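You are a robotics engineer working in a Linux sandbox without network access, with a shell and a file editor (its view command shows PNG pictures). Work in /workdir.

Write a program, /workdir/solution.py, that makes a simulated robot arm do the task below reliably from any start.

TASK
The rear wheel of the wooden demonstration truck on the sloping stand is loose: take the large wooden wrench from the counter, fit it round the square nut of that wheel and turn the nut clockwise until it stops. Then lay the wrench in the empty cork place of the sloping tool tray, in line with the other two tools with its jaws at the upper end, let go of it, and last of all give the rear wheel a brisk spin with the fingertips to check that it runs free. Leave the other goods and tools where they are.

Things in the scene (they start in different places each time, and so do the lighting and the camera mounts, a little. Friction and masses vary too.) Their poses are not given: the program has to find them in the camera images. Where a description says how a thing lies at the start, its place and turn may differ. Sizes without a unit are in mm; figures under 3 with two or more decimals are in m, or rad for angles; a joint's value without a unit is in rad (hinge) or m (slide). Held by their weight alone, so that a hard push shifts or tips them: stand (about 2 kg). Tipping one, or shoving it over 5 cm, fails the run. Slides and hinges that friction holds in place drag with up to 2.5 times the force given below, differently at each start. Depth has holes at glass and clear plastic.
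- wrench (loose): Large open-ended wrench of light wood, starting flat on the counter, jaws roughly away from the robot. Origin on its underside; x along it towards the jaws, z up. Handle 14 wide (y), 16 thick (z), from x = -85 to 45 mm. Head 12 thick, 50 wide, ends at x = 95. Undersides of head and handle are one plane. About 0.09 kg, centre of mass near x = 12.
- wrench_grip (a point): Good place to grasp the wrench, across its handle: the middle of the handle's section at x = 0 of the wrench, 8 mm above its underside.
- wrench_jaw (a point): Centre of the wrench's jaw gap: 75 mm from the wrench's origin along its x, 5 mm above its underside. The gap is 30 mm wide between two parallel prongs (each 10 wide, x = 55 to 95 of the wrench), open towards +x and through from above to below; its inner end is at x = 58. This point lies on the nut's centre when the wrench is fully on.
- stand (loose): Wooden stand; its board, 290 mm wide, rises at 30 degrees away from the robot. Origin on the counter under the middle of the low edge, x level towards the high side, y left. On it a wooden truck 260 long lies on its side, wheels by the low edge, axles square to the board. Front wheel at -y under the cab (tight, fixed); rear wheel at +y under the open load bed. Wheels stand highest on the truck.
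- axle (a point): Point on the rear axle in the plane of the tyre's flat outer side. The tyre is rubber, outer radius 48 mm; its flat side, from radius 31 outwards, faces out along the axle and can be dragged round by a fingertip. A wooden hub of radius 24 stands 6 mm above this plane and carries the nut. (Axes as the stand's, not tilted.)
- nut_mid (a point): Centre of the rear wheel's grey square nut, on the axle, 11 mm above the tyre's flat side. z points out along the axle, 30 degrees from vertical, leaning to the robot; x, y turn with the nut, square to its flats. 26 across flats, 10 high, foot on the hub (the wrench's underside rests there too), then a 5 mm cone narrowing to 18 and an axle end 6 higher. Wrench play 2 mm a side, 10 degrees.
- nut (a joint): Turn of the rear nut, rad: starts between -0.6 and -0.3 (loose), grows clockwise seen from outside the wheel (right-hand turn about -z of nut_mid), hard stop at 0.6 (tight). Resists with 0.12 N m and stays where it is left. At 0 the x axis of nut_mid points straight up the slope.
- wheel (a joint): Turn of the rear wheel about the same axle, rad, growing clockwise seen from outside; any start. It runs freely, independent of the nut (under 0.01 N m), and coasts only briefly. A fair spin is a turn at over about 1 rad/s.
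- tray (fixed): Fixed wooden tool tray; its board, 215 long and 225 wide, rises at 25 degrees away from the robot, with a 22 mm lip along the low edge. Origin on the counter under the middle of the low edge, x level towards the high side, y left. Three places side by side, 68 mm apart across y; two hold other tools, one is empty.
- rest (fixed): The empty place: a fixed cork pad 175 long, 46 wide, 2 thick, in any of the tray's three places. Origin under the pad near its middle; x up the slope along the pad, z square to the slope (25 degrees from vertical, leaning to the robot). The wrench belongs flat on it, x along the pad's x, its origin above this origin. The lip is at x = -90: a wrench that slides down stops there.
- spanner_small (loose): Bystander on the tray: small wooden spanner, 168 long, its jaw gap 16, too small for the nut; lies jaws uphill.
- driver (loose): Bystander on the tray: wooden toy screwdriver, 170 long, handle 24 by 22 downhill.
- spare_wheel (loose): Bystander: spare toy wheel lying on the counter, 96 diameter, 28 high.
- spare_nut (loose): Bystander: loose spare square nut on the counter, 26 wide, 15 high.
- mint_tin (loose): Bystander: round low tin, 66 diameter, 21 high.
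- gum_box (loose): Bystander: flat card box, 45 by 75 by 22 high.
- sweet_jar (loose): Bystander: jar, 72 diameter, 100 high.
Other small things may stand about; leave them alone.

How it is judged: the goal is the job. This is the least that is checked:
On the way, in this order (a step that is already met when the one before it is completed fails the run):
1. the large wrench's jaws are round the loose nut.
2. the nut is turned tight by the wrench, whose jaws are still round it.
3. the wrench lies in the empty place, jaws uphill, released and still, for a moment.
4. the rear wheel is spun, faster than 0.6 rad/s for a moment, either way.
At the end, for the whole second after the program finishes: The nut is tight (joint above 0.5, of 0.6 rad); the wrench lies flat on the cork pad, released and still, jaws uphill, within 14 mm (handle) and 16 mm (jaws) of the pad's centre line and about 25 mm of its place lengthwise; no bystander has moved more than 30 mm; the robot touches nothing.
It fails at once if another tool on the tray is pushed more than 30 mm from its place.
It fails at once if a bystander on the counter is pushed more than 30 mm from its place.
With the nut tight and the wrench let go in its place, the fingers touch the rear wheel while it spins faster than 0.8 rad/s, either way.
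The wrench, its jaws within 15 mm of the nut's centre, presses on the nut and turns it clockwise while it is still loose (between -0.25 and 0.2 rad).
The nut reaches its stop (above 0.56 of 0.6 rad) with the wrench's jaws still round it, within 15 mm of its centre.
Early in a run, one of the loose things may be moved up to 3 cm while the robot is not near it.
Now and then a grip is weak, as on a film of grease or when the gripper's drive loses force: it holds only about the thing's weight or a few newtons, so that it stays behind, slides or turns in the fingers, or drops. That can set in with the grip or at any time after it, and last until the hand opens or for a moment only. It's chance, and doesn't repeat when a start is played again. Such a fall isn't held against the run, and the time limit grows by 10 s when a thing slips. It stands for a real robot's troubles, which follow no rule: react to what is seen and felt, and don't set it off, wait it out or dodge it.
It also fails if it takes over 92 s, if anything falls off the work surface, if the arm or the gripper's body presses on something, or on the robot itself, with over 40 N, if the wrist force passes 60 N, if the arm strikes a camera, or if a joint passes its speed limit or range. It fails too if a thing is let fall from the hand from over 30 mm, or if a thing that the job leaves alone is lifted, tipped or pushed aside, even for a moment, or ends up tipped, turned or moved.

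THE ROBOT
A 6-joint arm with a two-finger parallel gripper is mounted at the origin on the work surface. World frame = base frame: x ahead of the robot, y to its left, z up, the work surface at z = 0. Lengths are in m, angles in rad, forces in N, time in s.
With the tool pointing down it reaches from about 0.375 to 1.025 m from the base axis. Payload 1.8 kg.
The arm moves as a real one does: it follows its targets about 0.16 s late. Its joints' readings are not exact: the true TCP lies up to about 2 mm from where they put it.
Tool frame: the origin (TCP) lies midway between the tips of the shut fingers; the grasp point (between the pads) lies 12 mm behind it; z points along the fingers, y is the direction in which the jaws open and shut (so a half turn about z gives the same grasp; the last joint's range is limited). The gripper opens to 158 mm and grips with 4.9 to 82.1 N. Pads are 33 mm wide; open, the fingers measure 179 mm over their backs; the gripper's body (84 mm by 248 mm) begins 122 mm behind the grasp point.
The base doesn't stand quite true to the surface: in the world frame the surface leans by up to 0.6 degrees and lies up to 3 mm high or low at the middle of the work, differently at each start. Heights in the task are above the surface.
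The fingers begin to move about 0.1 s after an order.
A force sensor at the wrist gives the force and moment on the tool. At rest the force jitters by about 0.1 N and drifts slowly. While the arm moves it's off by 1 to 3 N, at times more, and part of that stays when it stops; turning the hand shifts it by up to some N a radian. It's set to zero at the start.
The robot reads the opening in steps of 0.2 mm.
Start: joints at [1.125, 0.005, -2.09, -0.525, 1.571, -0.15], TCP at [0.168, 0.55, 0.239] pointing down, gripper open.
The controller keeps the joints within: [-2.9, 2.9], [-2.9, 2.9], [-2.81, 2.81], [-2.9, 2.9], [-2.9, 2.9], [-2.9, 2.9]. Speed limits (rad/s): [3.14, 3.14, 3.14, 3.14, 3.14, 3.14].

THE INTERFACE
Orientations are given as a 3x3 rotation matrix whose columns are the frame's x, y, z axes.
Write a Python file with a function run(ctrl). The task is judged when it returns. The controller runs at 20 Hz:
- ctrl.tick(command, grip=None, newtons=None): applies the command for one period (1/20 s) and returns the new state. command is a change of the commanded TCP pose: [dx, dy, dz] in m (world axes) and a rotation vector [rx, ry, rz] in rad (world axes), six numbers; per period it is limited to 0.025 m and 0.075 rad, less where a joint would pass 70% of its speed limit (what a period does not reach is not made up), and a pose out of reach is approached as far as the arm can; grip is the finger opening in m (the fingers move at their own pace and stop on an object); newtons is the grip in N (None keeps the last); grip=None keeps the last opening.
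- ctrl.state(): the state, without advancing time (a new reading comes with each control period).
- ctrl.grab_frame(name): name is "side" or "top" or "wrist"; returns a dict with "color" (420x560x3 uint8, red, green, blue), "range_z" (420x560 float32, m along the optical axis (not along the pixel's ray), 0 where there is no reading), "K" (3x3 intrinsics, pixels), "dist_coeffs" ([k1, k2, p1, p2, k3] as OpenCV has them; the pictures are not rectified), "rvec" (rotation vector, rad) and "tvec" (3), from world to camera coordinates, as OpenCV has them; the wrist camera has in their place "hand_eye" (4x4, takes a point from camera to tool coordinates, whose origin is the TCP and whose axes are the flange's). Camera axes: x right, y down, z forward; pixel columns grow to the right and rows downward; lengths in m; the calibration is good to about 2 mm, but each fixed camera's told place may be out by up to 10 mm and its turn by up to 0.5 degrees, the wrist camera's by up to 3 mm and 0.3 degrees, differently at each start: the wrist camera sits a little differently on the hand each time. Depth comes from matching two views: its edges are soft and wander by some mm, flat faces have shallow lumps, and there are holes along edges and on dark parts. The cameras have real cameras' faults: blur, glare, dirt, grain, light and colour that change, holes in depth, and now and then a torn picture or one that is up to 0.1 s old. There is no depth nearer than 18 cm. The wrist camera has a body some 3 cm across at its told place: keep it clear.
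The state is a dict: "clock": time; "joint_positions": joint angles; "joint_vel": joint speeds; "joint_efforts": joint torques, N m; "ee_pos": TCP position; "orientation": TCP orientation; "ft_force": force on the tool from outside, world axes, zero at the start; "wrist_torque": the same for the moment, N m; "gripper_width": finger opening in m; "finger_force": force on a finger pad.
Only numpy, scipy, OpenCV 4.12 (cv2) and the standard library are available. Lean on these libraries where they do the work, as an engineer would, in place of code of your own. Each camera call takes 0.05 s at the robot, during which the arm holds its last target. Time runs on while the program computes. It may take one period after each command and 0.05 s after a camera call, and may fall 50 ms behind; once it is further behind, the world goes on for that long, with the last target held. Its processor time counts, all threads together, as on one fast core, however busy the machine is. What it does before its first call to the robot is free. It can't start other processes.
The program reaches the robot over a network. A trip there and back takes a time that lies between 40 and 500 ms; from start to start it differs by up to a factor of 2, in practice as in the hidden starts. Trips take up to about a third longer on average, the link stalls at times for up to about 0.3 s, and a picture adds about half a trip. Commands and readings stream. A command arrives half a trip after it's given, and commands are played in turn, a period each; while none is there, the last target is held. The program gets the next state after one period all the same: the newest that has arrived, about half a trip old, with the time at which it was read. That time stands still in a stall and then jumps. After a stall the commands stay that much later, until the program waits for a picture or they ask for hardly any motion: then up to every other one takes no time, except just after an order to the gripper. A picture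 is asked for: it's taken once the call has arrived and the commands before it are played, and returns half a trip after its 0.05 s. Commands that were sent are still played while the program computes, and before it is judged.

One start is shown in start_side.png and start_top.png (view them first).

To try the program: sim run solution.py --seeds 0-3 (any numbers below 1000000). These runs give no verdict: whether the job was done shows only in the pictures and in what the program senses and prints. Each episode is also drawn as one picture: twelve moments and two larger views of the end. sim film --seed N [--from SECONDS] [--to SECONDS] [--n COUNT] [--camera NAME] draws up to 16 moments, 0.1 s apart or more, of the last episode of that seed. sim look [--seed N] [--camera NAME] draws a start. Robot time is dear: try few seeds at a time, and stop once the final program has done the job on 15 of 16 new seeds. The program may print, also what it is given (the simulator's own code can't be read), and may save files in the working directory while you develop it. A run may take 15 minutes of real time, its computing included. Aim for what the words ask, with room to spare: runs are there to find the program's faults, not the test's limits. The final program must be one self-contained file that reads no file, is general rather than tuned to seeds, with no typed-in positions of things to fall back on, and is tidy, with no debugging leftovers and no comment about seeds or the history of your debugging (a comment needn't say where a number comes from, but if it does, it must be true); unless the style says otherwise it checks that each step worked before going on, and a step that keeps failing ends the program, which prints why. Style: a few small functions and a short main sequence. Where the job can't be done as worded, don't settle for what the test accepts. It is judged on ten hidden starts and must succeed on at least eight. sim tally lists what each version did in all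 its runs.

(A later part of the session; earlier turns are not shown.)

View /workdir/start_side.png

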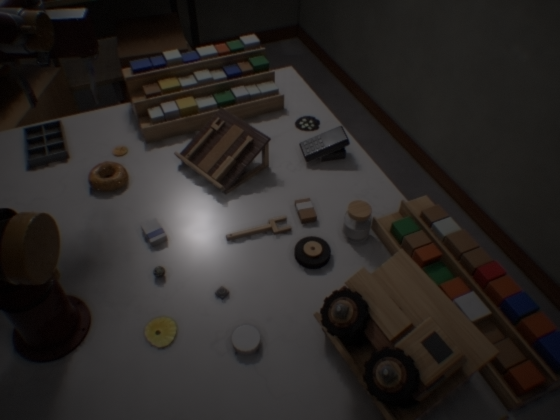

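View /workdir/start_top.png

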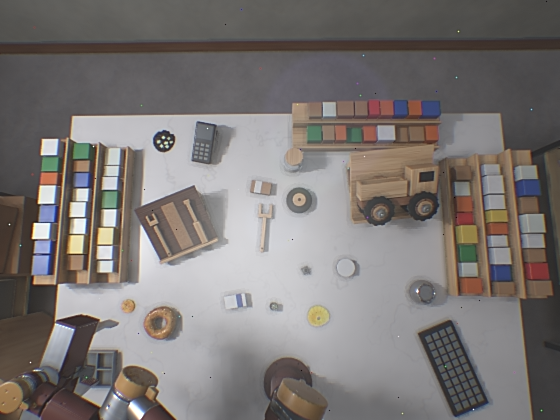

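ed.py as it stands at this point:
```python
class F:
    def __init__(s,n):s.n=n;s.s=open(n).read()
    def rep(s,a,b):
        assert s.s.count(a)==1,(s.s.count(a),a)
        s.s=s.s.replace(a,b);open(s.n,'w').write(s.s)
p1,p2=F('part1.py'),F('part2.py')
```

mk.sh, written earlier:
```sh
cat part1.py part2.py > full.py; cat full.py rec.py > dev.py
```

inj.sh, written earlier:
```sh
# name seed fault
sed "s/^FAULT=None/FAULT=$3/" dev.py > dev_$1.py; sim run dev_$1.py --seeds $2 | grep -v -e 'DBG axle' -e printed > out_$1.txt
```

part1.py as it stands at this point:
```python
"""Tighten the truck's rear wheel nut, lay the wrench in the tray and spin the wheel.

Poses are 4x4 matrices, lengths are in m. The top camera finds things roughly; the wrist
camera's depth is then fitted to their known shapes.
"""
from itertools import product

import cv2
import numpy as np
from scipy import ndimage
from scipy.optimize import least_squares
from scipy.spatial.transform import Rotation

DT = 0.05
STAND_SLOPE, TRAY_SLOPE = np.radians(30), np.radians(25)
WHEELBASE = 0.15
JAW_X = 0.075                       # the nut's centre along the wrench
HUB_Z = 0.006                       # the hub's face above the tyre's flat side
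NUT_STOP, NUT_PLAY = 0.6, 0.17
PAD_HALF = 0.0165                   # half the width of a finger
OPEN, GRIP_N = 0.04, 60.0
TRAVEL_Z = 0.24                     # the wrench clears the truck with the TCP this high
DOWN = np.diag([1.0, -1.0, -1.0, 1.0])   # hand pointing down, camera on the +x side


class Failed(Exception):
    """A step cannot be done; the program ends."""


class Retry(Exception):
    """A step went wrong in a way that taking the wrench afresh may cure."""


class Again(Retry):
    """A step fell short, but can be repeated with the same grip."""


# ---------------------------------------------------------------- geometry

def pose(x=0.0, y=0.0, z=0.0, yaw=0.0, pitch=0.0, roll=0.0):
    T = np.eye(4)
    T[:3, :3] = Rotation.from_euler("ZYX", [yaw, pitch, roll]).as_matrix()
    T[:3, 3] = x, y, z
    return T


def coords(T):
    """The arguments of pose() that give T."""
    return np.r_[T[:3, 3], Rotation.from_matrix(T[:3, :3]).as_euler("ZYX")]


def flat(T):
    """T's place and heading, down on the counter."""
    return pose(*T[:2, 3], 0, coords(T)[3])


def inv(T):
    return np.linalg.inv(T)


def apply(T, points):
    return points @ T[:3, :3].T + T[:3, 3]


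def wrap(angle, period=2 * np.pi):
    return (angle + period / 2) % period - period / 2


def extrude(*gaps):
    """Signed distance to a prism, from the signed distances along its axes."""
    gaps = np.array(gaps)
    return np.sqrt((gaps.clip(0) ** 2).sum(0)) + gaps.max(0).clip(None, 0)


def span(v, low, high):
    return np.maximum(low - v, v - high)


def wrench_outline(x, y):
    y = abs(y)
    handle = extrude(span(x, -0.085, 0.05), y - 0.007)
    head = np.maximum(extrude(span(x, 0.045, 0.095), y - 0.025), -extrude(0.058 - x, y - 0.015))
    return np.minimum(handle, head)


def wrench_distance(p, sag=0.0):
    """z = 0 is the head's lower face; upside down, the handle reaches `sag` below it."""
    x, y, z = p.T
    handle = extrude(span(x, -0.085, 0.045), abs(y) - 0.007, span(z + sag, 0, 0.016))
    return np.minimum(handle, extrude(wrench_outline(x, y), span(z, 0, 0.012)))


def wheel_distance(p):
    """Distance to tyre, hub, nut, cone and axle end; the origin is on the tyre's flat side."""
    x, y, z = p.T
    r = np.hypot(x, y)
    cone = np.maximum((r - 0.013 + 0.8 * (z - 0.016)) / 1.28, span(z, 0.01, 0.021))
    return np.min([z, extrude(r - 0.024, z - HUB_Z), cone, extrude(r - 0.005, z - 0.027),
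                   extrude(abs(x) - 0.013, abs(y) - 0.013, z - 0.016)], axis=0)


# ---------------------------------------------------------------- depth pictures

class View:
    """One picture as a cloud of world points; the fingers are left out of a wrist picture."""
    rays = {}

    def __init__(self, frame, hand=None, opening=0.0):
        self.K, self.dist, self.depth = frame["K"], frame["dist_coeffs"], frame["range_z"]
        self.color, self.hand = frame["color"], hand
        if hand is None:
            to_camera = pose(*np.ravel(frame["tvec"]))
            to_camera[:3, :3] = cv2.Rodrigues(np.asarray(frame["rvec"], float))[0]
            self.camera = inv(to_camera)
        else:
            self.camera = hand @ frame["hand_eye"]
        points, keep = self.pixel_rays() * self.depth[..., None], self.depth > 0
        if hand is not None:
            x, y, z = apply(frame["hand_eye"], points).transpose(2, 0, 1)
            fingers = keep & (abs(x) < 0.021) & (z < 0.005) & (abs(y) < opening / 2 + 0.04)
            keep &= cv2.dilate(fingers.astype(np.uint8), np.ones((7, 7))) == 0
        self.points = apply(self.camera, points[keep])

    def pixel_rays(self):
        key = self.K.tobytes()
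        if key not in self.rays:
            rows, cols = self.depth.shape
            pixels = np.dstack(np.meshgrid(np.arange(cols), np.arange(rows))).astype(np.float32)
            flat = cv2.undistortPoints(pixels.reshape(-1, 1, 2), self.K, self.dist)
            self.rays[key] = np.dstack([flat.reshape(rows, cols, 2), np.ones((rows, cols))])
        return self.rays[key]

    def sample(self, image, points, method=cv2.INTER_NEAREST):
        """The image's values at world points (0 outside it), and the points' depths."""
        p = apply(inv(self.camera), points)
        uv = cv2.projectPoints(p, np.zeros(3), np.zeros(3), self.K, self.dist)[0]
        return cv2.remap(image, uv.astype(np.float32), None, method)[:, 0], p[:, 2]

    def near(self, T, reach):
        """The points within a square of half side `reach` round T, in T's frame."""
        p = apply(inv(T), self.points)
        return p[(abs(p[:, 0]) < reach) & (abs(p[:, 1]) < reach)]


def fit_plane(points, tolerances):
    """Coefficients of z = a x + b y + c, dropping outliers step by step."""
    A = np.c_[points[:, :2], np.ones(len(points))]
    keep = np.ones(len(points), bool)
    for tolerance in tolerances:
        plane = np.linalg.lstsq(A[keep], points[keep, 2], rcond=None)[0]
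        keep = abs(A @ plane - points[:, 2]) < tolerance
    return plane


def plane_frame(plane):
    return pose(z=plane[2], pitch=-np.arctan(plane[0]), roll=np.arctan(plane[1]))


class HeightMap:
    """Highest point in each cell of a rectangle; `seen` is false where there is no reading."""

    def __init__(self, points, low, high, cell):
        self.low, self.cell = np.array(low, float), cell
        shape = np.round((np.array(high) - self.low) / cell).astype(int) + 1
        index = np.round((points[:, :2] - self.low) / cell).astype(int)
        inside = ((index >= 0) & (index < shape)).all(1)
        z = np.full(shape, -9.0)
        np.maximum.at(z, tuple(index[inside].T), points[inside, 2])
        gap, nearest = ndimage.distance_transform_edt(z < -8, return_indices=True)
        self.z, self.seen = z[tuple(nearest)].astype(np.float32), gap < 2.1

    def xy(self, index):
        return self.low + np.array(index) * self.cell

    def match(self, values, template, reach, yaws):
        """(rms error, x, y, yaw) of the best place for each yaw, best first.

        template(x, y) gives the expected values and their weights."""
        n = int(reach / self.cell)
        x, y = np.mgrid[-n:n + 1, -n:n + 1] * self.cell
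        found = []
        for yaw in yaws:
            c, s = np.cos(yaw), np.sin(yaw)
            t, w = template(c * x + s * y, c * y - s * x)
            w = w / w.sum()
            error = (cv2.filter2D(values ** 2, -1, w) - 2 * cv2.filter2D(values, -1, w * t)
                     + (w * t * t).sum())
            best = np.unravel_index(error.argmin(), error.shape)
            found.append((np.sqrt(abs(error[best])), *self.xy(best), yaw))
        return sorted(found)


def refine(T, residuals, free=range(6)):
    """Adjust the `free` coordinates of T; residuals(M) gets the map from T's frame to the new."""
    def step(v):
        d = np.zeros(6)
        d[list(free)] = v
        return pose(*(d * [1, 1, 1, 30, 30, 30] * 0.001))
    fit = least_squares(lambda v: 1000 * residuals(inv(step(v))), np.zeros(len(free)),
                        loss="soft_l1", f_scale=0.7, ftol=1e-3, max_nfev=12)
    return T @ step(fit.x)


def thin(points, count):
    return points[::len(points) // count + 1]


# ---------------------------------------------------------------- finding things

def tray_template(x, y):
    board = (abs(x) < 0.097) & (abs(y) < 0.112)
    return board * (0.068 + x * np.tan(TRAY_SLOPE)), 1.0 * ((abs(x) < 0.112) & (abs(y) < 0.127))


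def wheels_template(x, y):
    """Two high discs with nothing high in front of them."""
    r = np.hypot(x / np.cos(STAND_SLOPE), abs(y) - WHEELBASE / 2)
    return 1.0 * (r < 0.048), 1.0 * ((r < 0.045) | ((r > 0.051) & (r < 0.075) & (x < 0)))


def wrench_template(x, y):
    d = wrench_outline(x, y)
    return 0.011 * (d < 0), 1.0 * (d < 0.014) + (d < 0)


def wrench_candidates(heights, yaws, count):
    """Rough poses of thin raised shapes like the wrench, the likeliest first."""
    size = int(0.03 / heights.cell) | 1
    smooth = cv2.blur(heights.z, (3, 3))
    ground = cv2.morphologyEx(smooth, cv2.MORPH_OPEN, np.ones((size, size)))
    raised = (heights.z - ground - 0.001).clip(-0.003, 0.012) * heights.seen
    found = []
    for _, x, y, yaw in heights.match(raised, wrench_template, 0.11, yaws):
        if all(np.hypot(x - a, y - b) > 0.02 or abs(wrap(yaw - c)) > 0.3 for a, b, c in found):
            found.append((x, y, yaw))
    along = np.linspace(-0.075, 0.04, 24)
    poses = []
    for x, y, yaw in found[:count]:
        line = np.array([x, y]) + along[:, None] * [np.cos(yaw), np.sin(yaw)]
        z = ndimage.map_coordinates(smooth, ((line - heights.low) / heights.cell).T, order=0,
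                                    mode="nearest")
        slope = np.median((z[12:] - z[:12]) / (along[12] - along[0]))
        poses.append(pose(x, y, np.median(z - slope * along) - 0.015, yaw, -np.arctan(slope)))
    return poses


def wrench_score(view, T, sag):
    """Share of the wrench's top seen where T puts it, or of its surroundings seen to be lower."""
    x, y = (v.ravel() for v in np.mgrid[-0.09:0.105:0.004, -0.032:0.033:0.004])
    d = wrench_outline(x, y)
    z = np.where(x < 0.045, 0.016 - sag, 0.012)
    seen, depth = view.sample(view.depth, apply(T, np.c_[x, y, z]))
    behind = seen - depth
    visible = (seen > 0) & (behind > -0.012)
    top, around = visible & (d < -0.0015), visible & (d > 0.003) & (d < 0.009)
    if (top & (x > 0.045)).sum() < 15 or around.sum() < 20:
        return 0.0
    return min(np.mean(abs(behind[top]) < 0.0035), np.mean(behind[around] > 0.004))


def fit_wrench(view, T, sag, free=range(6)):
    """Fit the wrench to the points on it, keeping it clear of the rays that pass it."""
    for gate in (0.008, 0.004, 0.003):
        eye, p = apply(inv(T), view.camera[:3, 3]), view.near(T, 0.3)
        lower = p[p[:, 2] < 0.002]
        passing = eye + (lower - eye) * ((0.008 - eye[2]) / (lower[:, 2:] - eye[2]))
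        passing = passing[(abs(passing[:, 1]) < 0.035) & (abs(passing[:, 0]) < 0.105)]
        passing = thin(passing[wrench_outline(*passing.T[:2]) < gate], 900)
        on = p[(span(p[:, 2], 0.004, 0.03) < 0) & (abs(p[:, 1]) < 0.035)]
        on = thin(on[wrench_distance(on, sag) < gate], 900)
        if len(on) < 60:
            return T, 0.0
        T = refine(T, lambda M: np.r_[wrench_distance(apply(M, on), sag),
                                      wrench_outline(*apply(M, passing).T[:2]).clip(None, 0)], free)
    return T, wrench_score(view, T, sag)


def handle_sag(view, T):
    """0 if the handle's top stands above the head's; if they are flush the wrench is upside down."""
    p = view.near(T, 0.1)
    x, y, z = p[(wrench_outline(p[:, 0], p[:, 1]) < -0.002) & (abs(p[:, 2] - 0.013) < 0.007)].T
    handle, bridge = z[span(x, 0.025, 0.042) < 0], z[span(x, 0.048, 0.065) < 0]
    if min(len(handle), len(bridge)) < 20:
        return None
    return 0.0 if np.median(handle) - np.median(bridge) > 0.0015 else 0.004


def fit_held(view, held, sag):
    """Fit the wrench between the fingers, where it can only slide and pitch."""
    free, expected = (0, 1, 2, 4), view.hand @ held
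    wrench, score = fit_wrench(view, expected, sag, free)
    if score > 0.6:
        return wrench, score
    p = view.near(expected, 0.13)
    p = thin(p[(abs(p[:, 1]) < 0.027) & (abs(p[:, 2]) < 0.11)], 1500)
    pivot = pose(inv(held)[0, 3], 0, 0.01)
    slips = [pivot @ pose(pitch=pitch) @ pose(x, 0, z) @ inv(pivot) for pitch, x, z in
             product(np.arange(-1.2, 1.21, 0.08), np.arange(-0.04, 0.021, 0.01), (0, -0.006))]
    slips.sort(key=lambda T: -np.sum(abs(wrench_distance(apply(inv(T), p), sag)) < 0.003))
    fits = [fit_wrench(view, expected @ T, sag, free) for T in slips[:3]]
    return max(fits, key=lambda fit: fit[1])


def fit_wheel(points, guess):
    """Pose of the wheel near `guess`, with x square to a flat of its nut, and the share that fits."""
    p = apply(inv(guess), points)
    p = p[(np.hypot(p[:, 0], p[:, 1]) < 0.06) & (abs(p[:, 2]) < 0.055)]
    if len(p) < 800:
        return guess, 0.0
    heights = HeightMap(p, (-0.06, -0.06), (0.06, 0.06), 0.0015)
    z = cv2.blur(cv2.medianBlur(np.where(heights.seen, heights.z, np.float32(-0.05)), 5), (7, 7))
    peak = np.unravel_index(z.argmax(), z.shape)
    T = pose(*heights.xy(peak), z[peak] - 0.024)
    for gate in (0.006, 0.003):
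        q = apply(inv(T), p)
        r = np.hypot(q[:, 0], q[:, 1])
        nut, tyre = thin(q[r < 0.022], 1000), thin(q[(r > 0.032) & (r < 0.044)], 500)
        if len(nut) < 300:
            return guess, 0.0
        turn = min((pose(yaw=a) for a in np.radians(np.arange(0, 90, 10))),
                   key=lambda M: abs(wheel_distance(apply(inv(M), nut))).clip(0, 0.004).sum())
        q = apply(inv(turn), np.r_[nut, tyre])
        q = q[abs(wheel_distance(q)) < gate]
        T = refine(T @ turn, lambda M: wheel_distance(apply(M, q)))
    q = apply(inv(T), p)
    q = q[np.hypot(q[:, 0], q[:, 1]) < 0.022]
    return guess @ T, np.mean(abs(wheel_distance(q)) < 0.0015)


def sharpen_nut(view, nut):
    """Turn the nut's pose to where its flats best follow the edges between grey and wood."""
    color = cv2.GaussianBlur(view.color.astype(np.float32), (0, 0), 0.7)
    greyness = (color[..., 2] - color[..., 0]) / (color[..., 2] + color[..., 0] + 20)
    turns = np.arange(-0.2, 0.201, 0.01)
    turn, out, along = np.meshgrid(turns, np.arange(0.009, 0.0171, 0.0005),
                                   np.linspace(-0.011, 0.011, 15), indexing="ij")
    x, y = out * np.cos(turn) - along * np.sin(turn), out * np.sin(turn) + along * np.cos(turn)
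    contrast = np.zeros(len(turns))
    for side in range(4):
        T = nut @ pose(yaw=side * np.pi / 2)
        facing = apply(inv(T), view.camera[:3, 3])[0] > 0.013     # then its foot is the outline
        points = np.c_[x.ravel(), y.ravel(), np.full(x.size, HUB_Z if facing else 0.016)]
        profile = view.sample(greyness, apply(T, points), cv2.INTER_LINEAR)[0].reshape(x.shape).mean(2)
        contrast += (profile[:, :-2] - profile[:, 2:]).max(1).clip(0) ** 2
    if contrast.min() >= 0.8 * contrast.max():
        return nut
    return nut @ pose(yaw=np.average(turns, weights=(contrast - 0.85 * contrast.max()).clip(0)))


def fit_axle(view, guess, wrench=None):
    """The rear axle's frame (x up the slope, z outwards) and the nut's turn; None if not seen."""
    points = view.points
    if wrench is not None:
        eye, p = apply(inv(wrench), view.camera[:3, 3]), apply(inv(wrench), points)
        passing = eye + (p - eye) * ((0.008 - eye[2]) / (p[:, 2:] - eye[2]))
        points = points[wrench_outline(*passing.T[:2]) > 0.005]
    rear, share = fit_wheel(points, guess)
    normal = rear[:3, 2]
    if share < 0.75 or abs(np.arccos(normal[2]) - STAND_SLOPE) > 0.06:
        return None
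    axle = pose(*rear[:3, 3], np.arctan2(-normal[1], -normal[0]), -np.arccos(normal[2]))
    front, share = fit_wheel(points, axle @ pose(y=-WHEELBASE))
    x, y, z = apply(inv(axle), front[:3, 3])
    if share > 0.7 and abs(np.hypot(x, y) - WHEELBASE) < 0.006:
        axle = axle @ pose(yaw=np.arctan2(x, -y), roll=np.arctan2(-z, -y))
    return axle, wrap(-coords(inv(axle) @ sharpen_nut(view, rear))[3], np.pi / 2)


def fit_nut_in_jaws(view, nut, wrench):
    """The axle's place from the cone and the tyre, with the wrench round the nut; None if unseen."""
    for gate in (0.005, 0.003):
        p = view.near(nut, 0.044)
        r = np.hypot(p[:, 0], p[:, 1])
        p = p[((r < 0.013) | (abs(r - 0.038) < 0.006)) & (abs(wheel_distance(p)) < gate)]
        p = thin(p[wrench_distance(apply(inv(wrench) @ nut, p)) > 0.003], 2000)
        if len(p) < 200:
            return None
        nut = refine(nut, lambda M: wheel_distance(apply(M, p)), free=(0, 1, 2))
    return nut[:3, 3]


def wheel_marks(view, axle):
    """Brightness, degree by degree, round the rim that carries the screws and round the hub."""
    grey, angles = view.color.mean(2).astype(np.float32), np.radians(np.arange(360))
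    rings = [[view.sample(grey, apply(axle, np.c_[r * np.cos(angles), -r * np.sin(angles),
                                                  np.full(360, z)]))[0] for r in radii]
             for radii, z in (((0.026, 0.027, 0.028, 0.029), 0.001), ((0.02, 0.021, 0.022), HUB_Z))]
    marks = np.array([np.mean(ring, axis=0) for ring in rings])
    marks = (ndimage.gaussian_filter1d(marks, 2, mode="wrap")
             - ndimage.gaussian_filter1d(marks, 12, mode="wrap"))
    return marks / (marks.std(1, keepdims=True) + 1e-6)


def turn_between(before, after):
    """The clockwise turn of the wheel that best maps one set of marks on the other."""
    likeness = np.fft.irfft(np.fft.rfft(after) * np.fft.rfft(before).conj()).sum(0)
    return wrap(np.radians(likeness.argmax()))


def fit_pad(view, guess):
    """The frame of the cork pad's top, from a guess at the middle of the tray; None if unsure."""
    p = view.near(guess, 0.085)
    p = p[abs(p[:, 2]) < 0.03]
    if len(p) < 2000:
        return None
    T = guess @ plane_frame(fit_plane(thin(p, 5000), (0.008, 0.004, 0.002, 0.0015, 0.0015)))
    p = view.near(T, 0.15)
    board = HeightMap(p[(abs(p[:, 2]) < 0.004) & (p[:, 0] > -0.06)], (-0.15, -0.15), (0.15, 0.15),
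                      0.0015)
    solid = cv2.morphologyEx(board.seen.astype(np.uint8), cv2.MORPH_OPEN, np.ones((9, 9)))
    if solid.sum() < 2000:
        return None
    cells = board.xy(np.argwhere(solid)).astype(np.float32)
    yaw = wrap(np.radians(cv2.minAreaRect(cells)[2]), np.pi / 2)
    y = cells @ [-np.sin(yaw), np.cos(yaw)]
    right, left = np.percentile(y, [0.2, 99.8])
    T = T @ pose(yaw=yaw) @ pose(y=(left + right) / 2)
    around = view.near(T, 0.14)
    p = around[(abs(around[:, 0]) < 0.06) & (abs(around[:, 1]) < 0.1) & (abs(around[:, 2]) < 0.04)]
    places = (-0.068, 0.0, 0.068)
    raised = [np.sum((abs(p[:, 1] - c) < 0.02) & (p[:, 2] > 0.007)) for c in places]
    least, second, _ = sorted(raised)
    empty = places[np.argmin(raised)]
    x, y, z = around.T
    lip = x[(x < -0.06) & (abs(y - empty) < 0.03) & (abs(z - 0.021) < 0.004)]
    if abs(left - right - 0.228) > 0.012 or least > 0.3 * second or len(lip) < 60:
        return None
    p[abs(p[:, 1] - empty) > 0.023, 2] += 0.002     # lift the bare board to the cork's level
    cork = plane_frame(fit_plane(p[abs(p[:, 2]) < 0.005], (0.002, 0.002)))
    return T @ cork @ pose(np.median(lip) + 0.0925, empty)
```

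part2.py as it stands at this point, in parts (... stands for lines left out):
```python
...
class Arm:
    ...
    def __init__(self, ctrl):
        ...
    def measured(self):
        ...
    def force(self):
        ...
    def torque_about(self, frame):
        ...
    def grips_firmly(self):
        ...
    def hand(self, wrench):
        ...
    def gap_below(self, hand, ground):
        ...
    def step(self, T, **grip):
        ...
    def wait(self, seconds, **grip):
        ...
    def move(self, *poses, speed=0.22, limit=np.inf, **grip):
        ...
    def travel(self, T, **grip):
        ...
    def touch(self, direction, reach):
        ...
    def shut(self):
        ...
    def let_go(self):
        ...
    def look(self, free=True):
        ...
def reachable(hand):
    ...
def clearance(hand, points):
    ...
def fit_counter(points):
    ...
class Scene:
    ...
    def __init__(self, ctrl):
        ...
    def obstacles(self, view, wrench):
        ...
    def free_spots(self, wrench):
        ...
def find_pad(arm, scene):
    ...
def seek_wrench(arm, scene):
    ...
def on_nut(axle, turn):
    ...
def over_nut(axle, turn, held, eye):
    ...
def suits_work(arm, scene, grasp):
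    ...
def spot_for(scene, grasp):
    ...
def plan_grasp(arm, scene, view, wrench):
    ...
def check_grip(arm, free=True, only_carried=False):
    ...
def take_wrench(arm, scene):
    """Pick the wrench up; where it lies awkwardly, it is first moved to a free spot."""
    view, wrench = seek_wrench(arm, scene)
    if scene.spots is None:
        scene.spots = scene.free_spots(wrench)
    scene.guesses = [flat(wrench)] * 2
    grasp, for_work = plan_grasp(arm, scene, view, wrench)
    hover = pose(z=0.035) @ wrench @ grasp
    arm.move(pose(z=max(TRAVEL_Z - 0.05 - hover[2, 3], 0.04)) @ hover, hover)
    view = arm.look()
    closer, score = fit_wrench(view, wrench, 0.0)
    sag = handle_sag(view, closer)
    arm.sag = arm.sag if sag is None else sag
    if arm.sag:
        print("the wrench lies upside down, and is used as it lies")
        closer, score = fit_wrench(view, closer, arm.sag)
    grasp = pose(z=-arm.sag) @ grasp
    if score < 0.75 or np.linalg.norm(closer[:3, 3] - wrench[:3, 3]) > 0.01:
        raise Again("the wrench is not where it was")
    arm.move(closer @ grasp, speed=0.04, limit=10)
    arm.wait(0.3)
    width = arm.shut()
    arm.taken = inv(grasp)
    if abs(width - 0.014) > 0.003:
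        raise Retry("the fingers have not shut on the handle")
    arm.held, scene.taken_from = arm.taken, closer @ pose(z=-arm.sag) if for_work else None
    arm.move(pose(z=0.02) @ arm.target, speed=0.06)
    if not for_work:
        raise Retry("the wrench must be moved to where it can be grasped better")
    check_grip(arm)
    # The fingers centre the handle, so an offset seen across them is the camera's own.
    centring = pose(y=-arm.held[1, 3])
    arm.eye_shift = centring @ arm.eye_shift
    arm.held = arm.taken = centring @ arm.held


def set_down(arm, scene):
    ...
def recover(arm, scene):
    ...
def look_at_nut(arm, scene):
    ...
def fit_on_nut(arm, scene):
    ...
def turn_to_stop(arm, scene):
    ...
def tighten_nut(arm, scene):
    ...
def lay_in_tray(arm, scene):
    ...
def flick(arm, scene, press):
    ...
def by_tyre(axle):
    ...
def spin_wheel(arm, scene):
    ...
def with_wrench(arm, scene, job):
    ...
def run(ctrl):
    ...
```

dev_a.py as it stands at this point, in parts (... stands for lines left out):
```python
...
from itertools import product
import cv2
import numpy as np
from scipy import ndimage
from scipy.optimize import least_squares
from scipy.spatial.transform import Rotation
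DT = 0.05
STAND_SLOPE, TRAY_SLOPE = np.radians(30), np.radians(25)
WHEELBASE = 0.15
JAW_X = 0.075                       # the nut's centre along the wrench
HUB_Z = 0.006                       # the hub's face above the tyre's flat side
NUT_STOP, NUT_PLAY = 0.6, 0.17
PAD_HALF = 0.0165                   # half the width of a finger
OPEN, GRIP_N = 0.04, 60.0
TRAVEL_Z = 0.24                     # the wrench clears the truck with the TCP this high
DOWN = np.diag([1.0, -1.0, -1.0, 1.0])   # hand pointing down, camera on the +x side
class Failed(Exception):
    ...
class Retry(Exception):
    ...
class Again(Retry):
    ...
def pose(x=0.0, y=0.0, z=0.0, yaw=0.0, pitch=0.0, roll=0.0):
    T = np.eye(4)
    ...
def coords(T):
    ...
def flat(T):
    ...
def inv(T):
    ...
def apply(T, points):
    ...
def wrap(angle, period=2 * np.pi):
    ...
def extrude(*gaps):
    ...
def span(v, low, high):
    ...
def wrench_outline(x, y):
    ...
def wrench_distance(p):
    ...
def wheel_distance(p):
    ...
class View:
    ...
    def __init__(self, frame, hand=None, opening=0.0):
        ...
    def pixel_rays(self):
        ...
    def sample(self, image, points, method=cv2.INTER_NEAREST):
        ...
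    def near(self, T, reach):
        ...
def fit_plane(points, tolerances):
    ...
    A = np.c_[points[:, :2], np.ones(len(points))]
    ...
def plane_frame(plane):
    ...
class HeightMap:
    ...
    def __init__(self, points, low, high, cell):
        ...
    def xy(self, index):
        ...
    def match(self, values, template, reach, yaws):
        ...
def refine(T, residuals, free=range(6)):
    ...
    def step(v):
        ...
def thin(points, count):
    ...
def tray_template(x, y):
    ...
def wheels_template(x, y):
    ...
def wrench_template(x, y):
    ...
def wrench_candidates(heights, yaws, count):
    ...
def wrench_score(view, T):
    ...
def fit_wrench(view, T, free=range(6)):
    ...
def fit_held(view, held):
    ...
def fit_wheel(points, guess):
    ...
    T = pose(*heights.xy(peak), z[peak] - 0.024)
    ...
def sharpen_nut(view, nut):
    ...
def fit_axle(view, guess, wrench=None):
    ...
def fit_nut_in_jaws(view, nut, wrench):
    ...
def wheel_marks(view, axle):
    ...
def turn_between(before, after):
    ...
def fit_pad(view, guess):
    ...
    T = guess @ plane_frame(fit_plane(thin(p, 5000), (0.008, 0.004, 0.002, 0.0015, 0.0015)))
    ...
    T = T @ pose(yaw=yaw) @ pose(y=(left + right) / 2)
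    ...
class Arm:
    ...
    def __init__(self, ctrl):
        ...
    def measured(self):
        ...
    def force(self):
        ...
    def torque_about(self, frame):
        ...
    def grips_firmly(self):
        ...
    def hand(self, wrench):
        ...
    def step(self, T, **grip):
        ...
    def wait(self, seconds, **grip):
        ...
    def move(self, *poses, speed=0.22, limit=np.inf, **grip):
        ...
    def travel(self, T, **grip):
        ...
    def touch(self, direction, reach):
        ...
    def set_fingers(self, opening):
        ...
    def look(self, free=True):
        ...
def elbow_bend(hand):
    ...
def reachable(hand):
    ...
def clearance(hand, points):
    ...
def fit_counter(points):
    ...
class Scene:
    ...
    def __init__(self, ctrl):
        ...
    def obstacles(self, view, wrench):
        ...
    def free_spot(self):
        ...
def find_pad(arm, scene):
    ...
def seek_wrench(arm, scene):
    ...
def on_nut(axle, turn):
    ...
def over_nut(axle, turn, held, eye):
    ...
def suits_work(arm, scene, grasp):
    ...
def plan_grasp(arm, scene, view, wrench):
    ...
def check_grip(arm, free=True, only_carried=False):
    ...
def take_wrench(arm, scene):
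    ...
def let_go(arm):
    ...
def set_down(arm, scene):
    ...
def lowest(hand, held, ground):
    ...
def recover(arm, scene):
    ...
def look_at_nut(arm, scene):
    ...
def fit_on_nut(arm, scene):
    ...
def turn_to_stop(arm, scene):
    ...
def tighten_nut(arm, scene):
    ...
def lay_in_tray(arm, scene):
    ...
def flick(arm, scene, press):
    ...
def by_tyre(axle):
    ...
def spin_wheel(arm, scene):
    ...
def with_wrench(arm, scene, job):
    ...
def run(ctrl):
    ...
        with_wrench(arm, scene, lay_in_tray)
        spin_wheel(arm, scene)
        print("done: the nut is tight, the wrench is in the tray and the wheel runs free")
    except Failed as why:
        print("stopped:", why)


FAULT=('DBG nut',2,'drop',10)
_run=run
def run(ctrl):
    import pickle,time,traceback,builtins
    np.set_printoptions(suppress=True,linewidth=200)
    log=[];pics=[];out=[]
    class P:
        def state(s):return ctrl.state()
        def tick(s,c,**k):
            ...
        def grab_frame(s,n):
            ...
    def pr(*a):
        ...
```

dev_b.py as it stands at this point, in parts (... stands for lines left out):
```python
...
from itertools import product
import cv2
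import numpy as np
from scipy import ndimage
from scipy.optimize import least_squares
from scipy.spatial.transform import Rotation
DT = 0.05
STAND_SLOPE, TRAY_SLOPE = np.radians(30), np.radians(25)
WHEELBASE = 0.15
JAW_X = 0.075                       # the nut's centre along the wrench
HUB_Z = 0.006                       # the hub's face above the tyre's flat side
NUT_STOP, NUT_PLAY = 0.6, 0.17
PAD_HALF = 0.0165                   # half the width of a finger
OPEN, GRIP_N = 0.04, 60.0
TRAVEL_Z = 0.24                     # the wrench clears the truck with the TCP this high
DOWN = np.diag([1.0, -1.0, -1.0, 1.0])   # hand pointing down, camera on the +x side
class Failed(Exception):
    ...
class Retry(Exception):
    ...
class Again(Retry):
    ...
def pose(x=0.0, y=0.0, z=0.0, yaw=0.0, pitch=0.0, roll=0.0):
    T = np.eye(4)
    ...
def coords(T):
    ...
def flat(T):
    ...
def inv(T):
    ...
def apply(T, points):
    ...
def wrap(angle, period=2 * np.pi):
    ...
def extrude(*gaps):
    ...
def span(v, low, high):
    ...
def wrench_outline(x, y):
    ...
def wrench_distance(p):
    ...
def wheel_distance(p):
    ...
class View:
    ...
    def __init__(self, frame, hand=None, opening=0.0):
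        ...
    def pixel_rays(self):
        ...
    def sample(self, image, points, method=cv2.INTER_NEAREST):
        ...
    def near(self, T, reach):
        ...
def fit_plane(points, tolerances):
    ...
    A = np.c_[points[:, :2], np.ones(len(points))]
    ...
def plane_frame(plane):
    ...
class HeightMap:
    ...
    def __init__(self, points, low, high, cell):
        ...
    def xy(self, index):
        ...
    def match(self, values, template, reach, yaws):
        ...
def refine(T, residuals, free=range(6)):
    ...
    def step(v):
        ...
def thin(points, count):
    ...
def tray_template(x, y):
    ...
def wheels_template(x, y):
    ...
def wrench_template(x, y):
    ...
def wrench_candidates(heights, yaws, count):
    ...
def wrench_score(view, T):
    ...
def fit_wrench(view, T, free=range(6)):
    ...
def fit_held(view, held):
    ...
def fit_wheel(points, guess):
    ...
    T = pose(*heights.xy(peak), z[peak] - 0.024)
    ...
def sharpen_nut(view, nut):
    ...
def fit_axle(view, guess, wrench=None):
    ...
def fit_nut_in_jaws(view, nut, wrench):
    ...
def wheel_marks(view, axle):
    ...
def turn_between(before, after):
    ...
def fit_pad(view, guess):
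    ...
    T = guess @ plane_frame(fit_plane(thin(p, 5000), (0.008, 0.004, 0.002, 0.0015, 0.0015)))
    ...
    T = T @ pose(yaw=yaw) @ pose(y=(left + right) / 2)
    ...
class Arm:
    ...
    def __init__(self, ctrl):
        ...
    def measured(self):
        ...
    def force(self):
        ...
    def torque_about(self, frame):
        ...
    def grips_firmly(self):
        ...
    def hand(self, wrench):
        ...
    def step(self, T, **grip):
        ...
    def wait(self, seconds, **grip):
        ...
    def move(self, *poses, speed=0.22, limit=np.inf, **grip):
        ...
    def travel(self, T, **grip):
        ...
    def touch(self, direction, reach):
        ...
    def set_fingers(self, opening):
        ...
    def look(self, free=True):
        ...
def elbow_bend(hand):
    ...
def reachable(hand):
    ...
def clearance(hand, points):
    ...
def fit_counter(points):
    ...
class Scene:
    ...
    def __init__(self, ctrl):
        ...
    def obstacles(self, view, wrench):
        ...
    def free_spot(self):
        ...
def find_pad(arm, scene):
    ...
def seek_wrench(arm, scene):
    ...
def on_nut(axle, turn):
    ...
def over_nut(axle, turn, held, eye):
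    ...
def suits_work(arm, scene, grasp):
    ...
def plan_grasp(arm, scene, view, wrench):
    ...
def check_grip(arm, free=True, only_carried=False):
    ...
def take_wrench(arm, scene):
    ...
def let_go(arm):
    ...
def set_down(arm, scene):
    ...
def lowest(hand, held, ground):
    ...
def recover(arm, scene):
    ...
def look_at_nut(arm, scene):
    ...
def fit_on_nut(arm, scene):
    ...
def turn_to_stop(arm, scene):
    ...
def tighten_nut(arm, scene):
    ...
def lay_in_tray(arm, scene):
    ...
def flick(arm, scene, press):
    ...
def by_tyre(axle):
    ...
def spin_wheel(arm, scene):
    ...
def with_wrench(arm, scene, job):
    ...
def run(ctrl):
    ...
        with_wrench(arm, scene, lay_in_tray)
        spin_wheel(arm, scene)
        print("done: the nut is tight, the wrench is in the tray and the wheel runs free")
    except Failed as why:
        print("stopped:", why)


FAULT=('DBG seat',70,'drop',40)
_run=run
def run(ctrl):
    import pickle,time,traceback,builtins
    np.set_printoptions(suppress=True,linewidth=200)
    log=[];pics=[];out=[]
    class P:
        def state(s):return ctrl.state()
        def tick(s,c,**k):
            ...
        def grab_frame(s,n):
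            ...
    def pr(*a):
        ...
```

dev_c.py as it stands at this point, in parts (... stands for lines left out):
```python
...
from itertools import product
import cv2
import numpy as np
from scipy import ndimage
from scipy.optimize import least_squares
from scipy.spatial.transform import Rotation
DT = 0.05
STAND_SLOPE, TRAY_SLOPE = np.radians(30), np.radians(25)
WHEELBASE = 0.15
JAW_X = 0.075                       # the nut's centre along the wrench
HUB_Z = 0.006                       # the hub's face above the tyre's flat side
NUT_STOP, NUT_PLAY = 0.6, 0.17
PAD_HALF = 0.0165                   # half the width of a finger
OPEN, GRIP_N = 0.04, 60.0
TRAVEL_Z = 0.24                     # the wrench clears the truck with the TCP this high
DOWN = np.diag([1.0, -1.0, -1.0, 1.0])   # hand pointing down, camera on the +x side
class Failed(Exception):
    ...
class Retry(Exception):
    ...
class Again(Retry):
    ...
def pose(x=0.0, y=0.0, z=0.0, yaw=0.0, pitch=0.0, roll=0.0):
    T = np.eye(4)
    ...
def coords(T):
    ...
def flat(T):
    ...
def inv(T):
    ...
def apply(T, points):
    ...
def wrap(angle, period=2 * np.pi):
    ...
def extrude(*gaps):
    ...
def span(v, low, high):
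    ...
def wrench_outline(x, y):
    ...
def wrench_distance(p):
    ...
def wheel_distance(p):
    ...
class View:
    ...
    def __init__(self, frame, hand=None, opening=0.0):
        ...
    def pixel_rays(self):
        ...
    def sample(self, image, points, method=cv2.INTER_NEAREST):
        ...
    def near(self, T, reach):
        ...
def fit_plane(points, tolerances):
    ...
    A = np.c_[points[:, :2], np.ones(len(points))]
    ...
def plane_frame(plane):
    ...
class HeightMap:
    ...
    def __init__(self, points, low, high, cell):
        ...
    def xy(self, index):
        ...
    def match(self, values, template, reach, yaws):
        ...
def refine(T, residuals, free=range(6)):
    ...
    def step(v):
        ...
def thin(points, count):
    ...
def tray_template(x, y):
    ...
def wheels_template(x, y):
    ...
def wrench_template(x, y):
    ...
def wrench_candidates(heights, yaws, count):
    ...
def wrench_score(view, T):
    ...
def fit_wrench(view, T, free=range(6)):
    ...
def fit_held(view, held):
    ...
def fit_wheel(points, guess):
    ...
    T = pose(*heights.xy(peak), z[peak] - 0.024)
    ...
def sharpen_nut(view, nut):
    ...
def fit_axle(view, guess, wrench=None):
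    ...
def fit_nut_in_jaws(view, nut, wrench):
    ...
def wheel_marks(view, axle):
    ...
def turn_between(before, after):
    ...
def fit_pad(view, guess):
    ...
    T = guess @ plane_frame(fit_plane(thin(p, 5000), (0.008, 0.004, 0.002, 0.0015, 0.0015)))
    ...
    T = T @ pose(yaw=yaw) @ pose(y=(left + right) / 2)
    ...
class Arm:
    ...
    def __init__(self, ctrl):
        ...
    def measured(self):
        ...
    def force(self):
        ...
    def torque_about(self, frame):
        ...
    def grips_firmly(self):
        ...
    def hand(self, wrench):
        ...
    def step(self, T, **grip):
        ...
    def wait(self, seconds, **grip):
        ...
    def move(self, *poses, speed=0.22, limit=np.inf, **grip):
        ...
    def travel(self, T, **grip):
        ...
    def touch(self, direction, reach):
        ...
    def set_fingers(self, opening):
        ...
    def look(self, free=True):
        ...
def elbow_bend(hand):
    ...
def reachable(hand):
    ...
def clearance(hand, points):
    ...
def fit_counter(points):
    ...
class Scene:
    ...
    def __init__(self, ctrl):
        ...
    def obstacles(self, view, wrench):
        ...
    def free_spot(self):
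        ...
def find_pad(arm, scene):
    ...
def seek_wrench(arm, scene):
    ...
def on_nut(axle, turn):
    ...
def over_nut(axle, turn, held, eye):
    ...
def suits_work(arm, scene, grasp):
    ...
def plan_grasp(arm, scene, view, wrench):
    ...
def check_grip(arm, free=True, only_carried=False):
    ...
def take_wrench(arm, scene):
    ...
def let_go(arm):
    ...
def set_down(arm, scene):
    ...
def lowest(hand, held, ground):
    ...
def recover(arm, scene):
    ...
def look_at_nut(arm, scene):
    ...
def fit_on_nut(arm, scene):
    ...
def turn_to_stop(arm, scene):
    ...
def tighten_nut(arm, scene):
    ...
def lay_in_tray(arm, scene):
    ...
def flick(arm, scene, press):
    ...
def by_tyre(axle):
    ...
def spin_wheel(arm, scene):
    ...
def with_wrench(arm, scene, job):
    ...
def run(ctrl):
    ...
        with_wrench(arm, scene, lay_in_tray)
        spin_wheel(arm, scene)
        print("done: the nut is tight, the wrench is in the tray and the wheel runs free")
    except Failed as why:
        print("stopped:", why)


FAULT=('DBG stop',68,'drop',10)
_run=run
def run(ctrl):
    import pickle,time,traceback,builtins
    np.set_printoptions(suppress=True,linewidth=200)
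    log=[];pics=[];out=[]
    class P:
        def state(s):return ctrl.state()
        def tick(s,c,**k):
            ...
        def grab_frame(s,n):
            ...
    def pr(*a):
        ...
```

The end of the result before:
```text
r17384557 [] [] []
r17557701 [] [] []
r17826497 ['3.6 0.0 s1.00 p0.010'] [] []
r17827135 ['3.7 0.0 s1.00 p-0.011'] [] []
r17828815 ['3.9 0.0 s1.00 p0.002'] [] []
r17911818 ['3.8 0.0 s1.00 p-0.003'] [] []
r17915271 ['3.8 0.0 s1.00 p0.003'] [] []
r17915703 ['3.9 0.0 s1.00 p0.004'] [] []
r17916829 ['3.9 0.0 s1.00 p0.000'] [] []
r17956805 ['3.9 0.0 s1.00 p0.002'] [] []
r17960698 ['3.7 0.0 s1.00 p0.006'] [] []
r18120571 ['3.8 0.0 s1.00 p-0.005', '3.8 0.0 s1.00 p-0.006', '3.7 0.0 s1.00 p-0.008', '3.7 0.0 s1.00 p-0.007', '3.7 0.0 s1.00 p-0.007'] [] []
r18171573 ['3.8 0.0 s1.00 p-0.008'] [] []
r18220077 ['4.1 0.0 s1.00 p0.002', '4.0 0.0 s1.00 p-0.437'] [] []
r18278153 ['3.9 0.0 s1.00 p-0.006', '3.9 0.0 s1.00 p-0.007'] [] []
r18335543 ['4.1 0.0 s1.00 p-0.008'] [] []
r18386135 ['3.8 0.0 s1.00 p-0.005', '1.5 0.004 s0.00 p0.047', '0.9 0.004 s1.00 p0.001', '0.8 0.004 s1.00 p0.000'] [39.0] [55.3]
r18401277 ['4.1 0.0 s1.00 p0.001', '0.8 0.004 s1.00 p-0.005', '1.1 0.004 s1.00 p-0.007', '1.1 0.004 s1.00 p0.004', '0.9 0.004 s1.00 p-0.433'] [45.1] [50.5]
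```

```bash
cd /workdir; python3 - <<'E'
from ed import *
p1.rep("np.median(bridge) > 0.0015","np.median(bridge) > 0.0025")
p2.rep("closer, score = fit_wrench(view, closer, arm.sag)","closer = fit_wrench(view, closer, arm.sag)[0]")
E
sh mk.sh; sh inj.sh a 15 "('DBG nut',2,'drop',10)" & sh inj.sh b 16 "('DBG seat',70,'drop',40)" &  sh inj.sh c 17 "('DBG stop',68,'drop',10)" & wait; cat out_[abc].txt
```

```text
seed 15: ran (29.61 s, 3.19 s of it while the program computed)
  peaks (forces smoothed over 0.04 s; joint_speed as a share of its limit): {'wrist_N': 4.46, 'joint_speed': 0.42}
    [6.0] DBG grasp 20 0.01 True 0.048 [ 0.454  0.068 -0.003  0.616 -0.005  0.017]
    [14.8] DBG nut [ 0.4618 -0.1825  0.1467 -0.1493 -0.5193  0.0128] -0.299 0.0164 [-0.0061  0.0001 -0.0122 -0.     -0.3489 -0.    ]
    INJECT 14.9083 [ 0.357 -0.205  0.181]
    [16.4] the wrench has slipped out of the fingers
    [28.3] stopped: the wrench is nowhere to be seen
    r18529370 maxq [1.15 1.   2.73 1.37 1.6  1.35]
seed 15 drawn, picture: /workdir/pics/film_34_15.png
1 run
seed 16: ran (37.26 s, 3.58 s of it while the program computed)
  peaks (forces smoothed over 0.04 s; joint_speed as a share of its limit): {'wrist_N': 4.94, 'joint_speed': 0.36}
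    [5.9] DBG grasp 15 0.01 True 0.062 [ 0.441  0.102  0.002 -0.303  0.001 -0.005]
    [15.0] DBG nut [ 0.5981 -0.2964  0.1553 -0.0521 -0.5231 -0.0025] -0.3 0.0097 [-0.0074  0.0008 -0.0102  0.     -0.2582 -0.    ]
    [17.8] DBG seat [75.8  1.3 -8.4] [-0.5  0.1  0.4] [-1.   0.  -2.4]
    INJECT 21.3083 [ 0.547 -0.249  0.143]
    [21.6] DBG stop 0.756 False
    [23.7] the wrench has slipped out of the fingers
    [35.9] stopped: the wrench is nowhere to be seen
    r18539346 maxq [1.12 0.5  2.69 1.38 1.92 1.24]
seed 16 drawn, picture: /workdir/pics/film_33_16.png
1 run
seed 17: ran (74.2 s, 1.81 s of it while the program computed)
  peaks (forces smoothed over 0.04 s; joint_speed as a share of its limit): {'wrist_N': 11.86, 'joint_speed': 0.51}
    [6.6] DBG grasp 15 0.01 True 0.09 [ 0.426  0.006 -0.     0.363 -0.005  0.011]
    [15.4] DBG nut [ 0.6003 -0.2612  0.1512 -0.056  -0.5266  0.0128] -0.377 0.0275 [-0.0077  0.0001 -0.0102  0.     -0.2582  0.    ]
    [16.8] DBG nut [ 0.6003 -0.2606  0.1513 -0.0582 -0.5288  0.0132] -0.405 0.0006 [-0.0078  0.0001 -0.0101  0.     -0.2566  0.    ]
    [19.6] DBG seat [75.5 -0.1 -8.6] [-0.6  0.1  0.4] [ 0.7 -0.3 -0.9]
    [25.4] DBG stop 0.865 True
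    [28.8] DBG nut [ 0.5984 -0.2608  0.1505 -0.0428 -0.5258 -0.    ] 0.58 0.0014 [-0.0085  0.0003 -0.0118  0.     -0.2354  0.    ]
    INJECT 29.1583 [ 0.496 -0.198  0.174]
    [30.1] the wrench has slipped out of the fingers
    [33.0] DBG grasp 15 -0.02 True 0.014 [ 0.488 -0.211 -0.    -0.658 -0.033  0.02 ]
    [35.1] the wrench lies upside down, and is used as it lies
    [42.9] DBG shift [-0.009  0.    -0.005 -0.     0.334 -0.   ] 0.9814814814814815
    [42.9] the wrench has moved in the fingers
    [50.4] DBG grasp 15 0.01 True 0.079 [ 0.42   0.004  0.001 -0.003 -0.04   0.002]
    [52.5] the wrench lies upside down, and is used as it lies
    [62.6] DBG laid [-0.0056 -0.0001  0.0001  0.0061 -0.0026 -0.003 ] 1.0
    [66.6] DBG wheel [ 0.5728 -0.2927  0.1501  0.129  -0.5337  0.009 ] 0.651 None
    [71.0] DBG touch [-0.0001 -0.0002  0.0006] -0.0005 71.05
    [72.8] DBG wheel [ 0.5747 -0.2932  0.1503  0.1259 -0.5303  0.01  ] 0.659 0.9075712110370517
    [72.8] done: the nut is tight, the wrench is in the tray and the wheel runs free
    r18567231 maxq [1.12 0.54 2.75 1.6  1.95 1.13]
seed 17 drawn, picture: /workdir/pics/film_35_17.png
1 run
```

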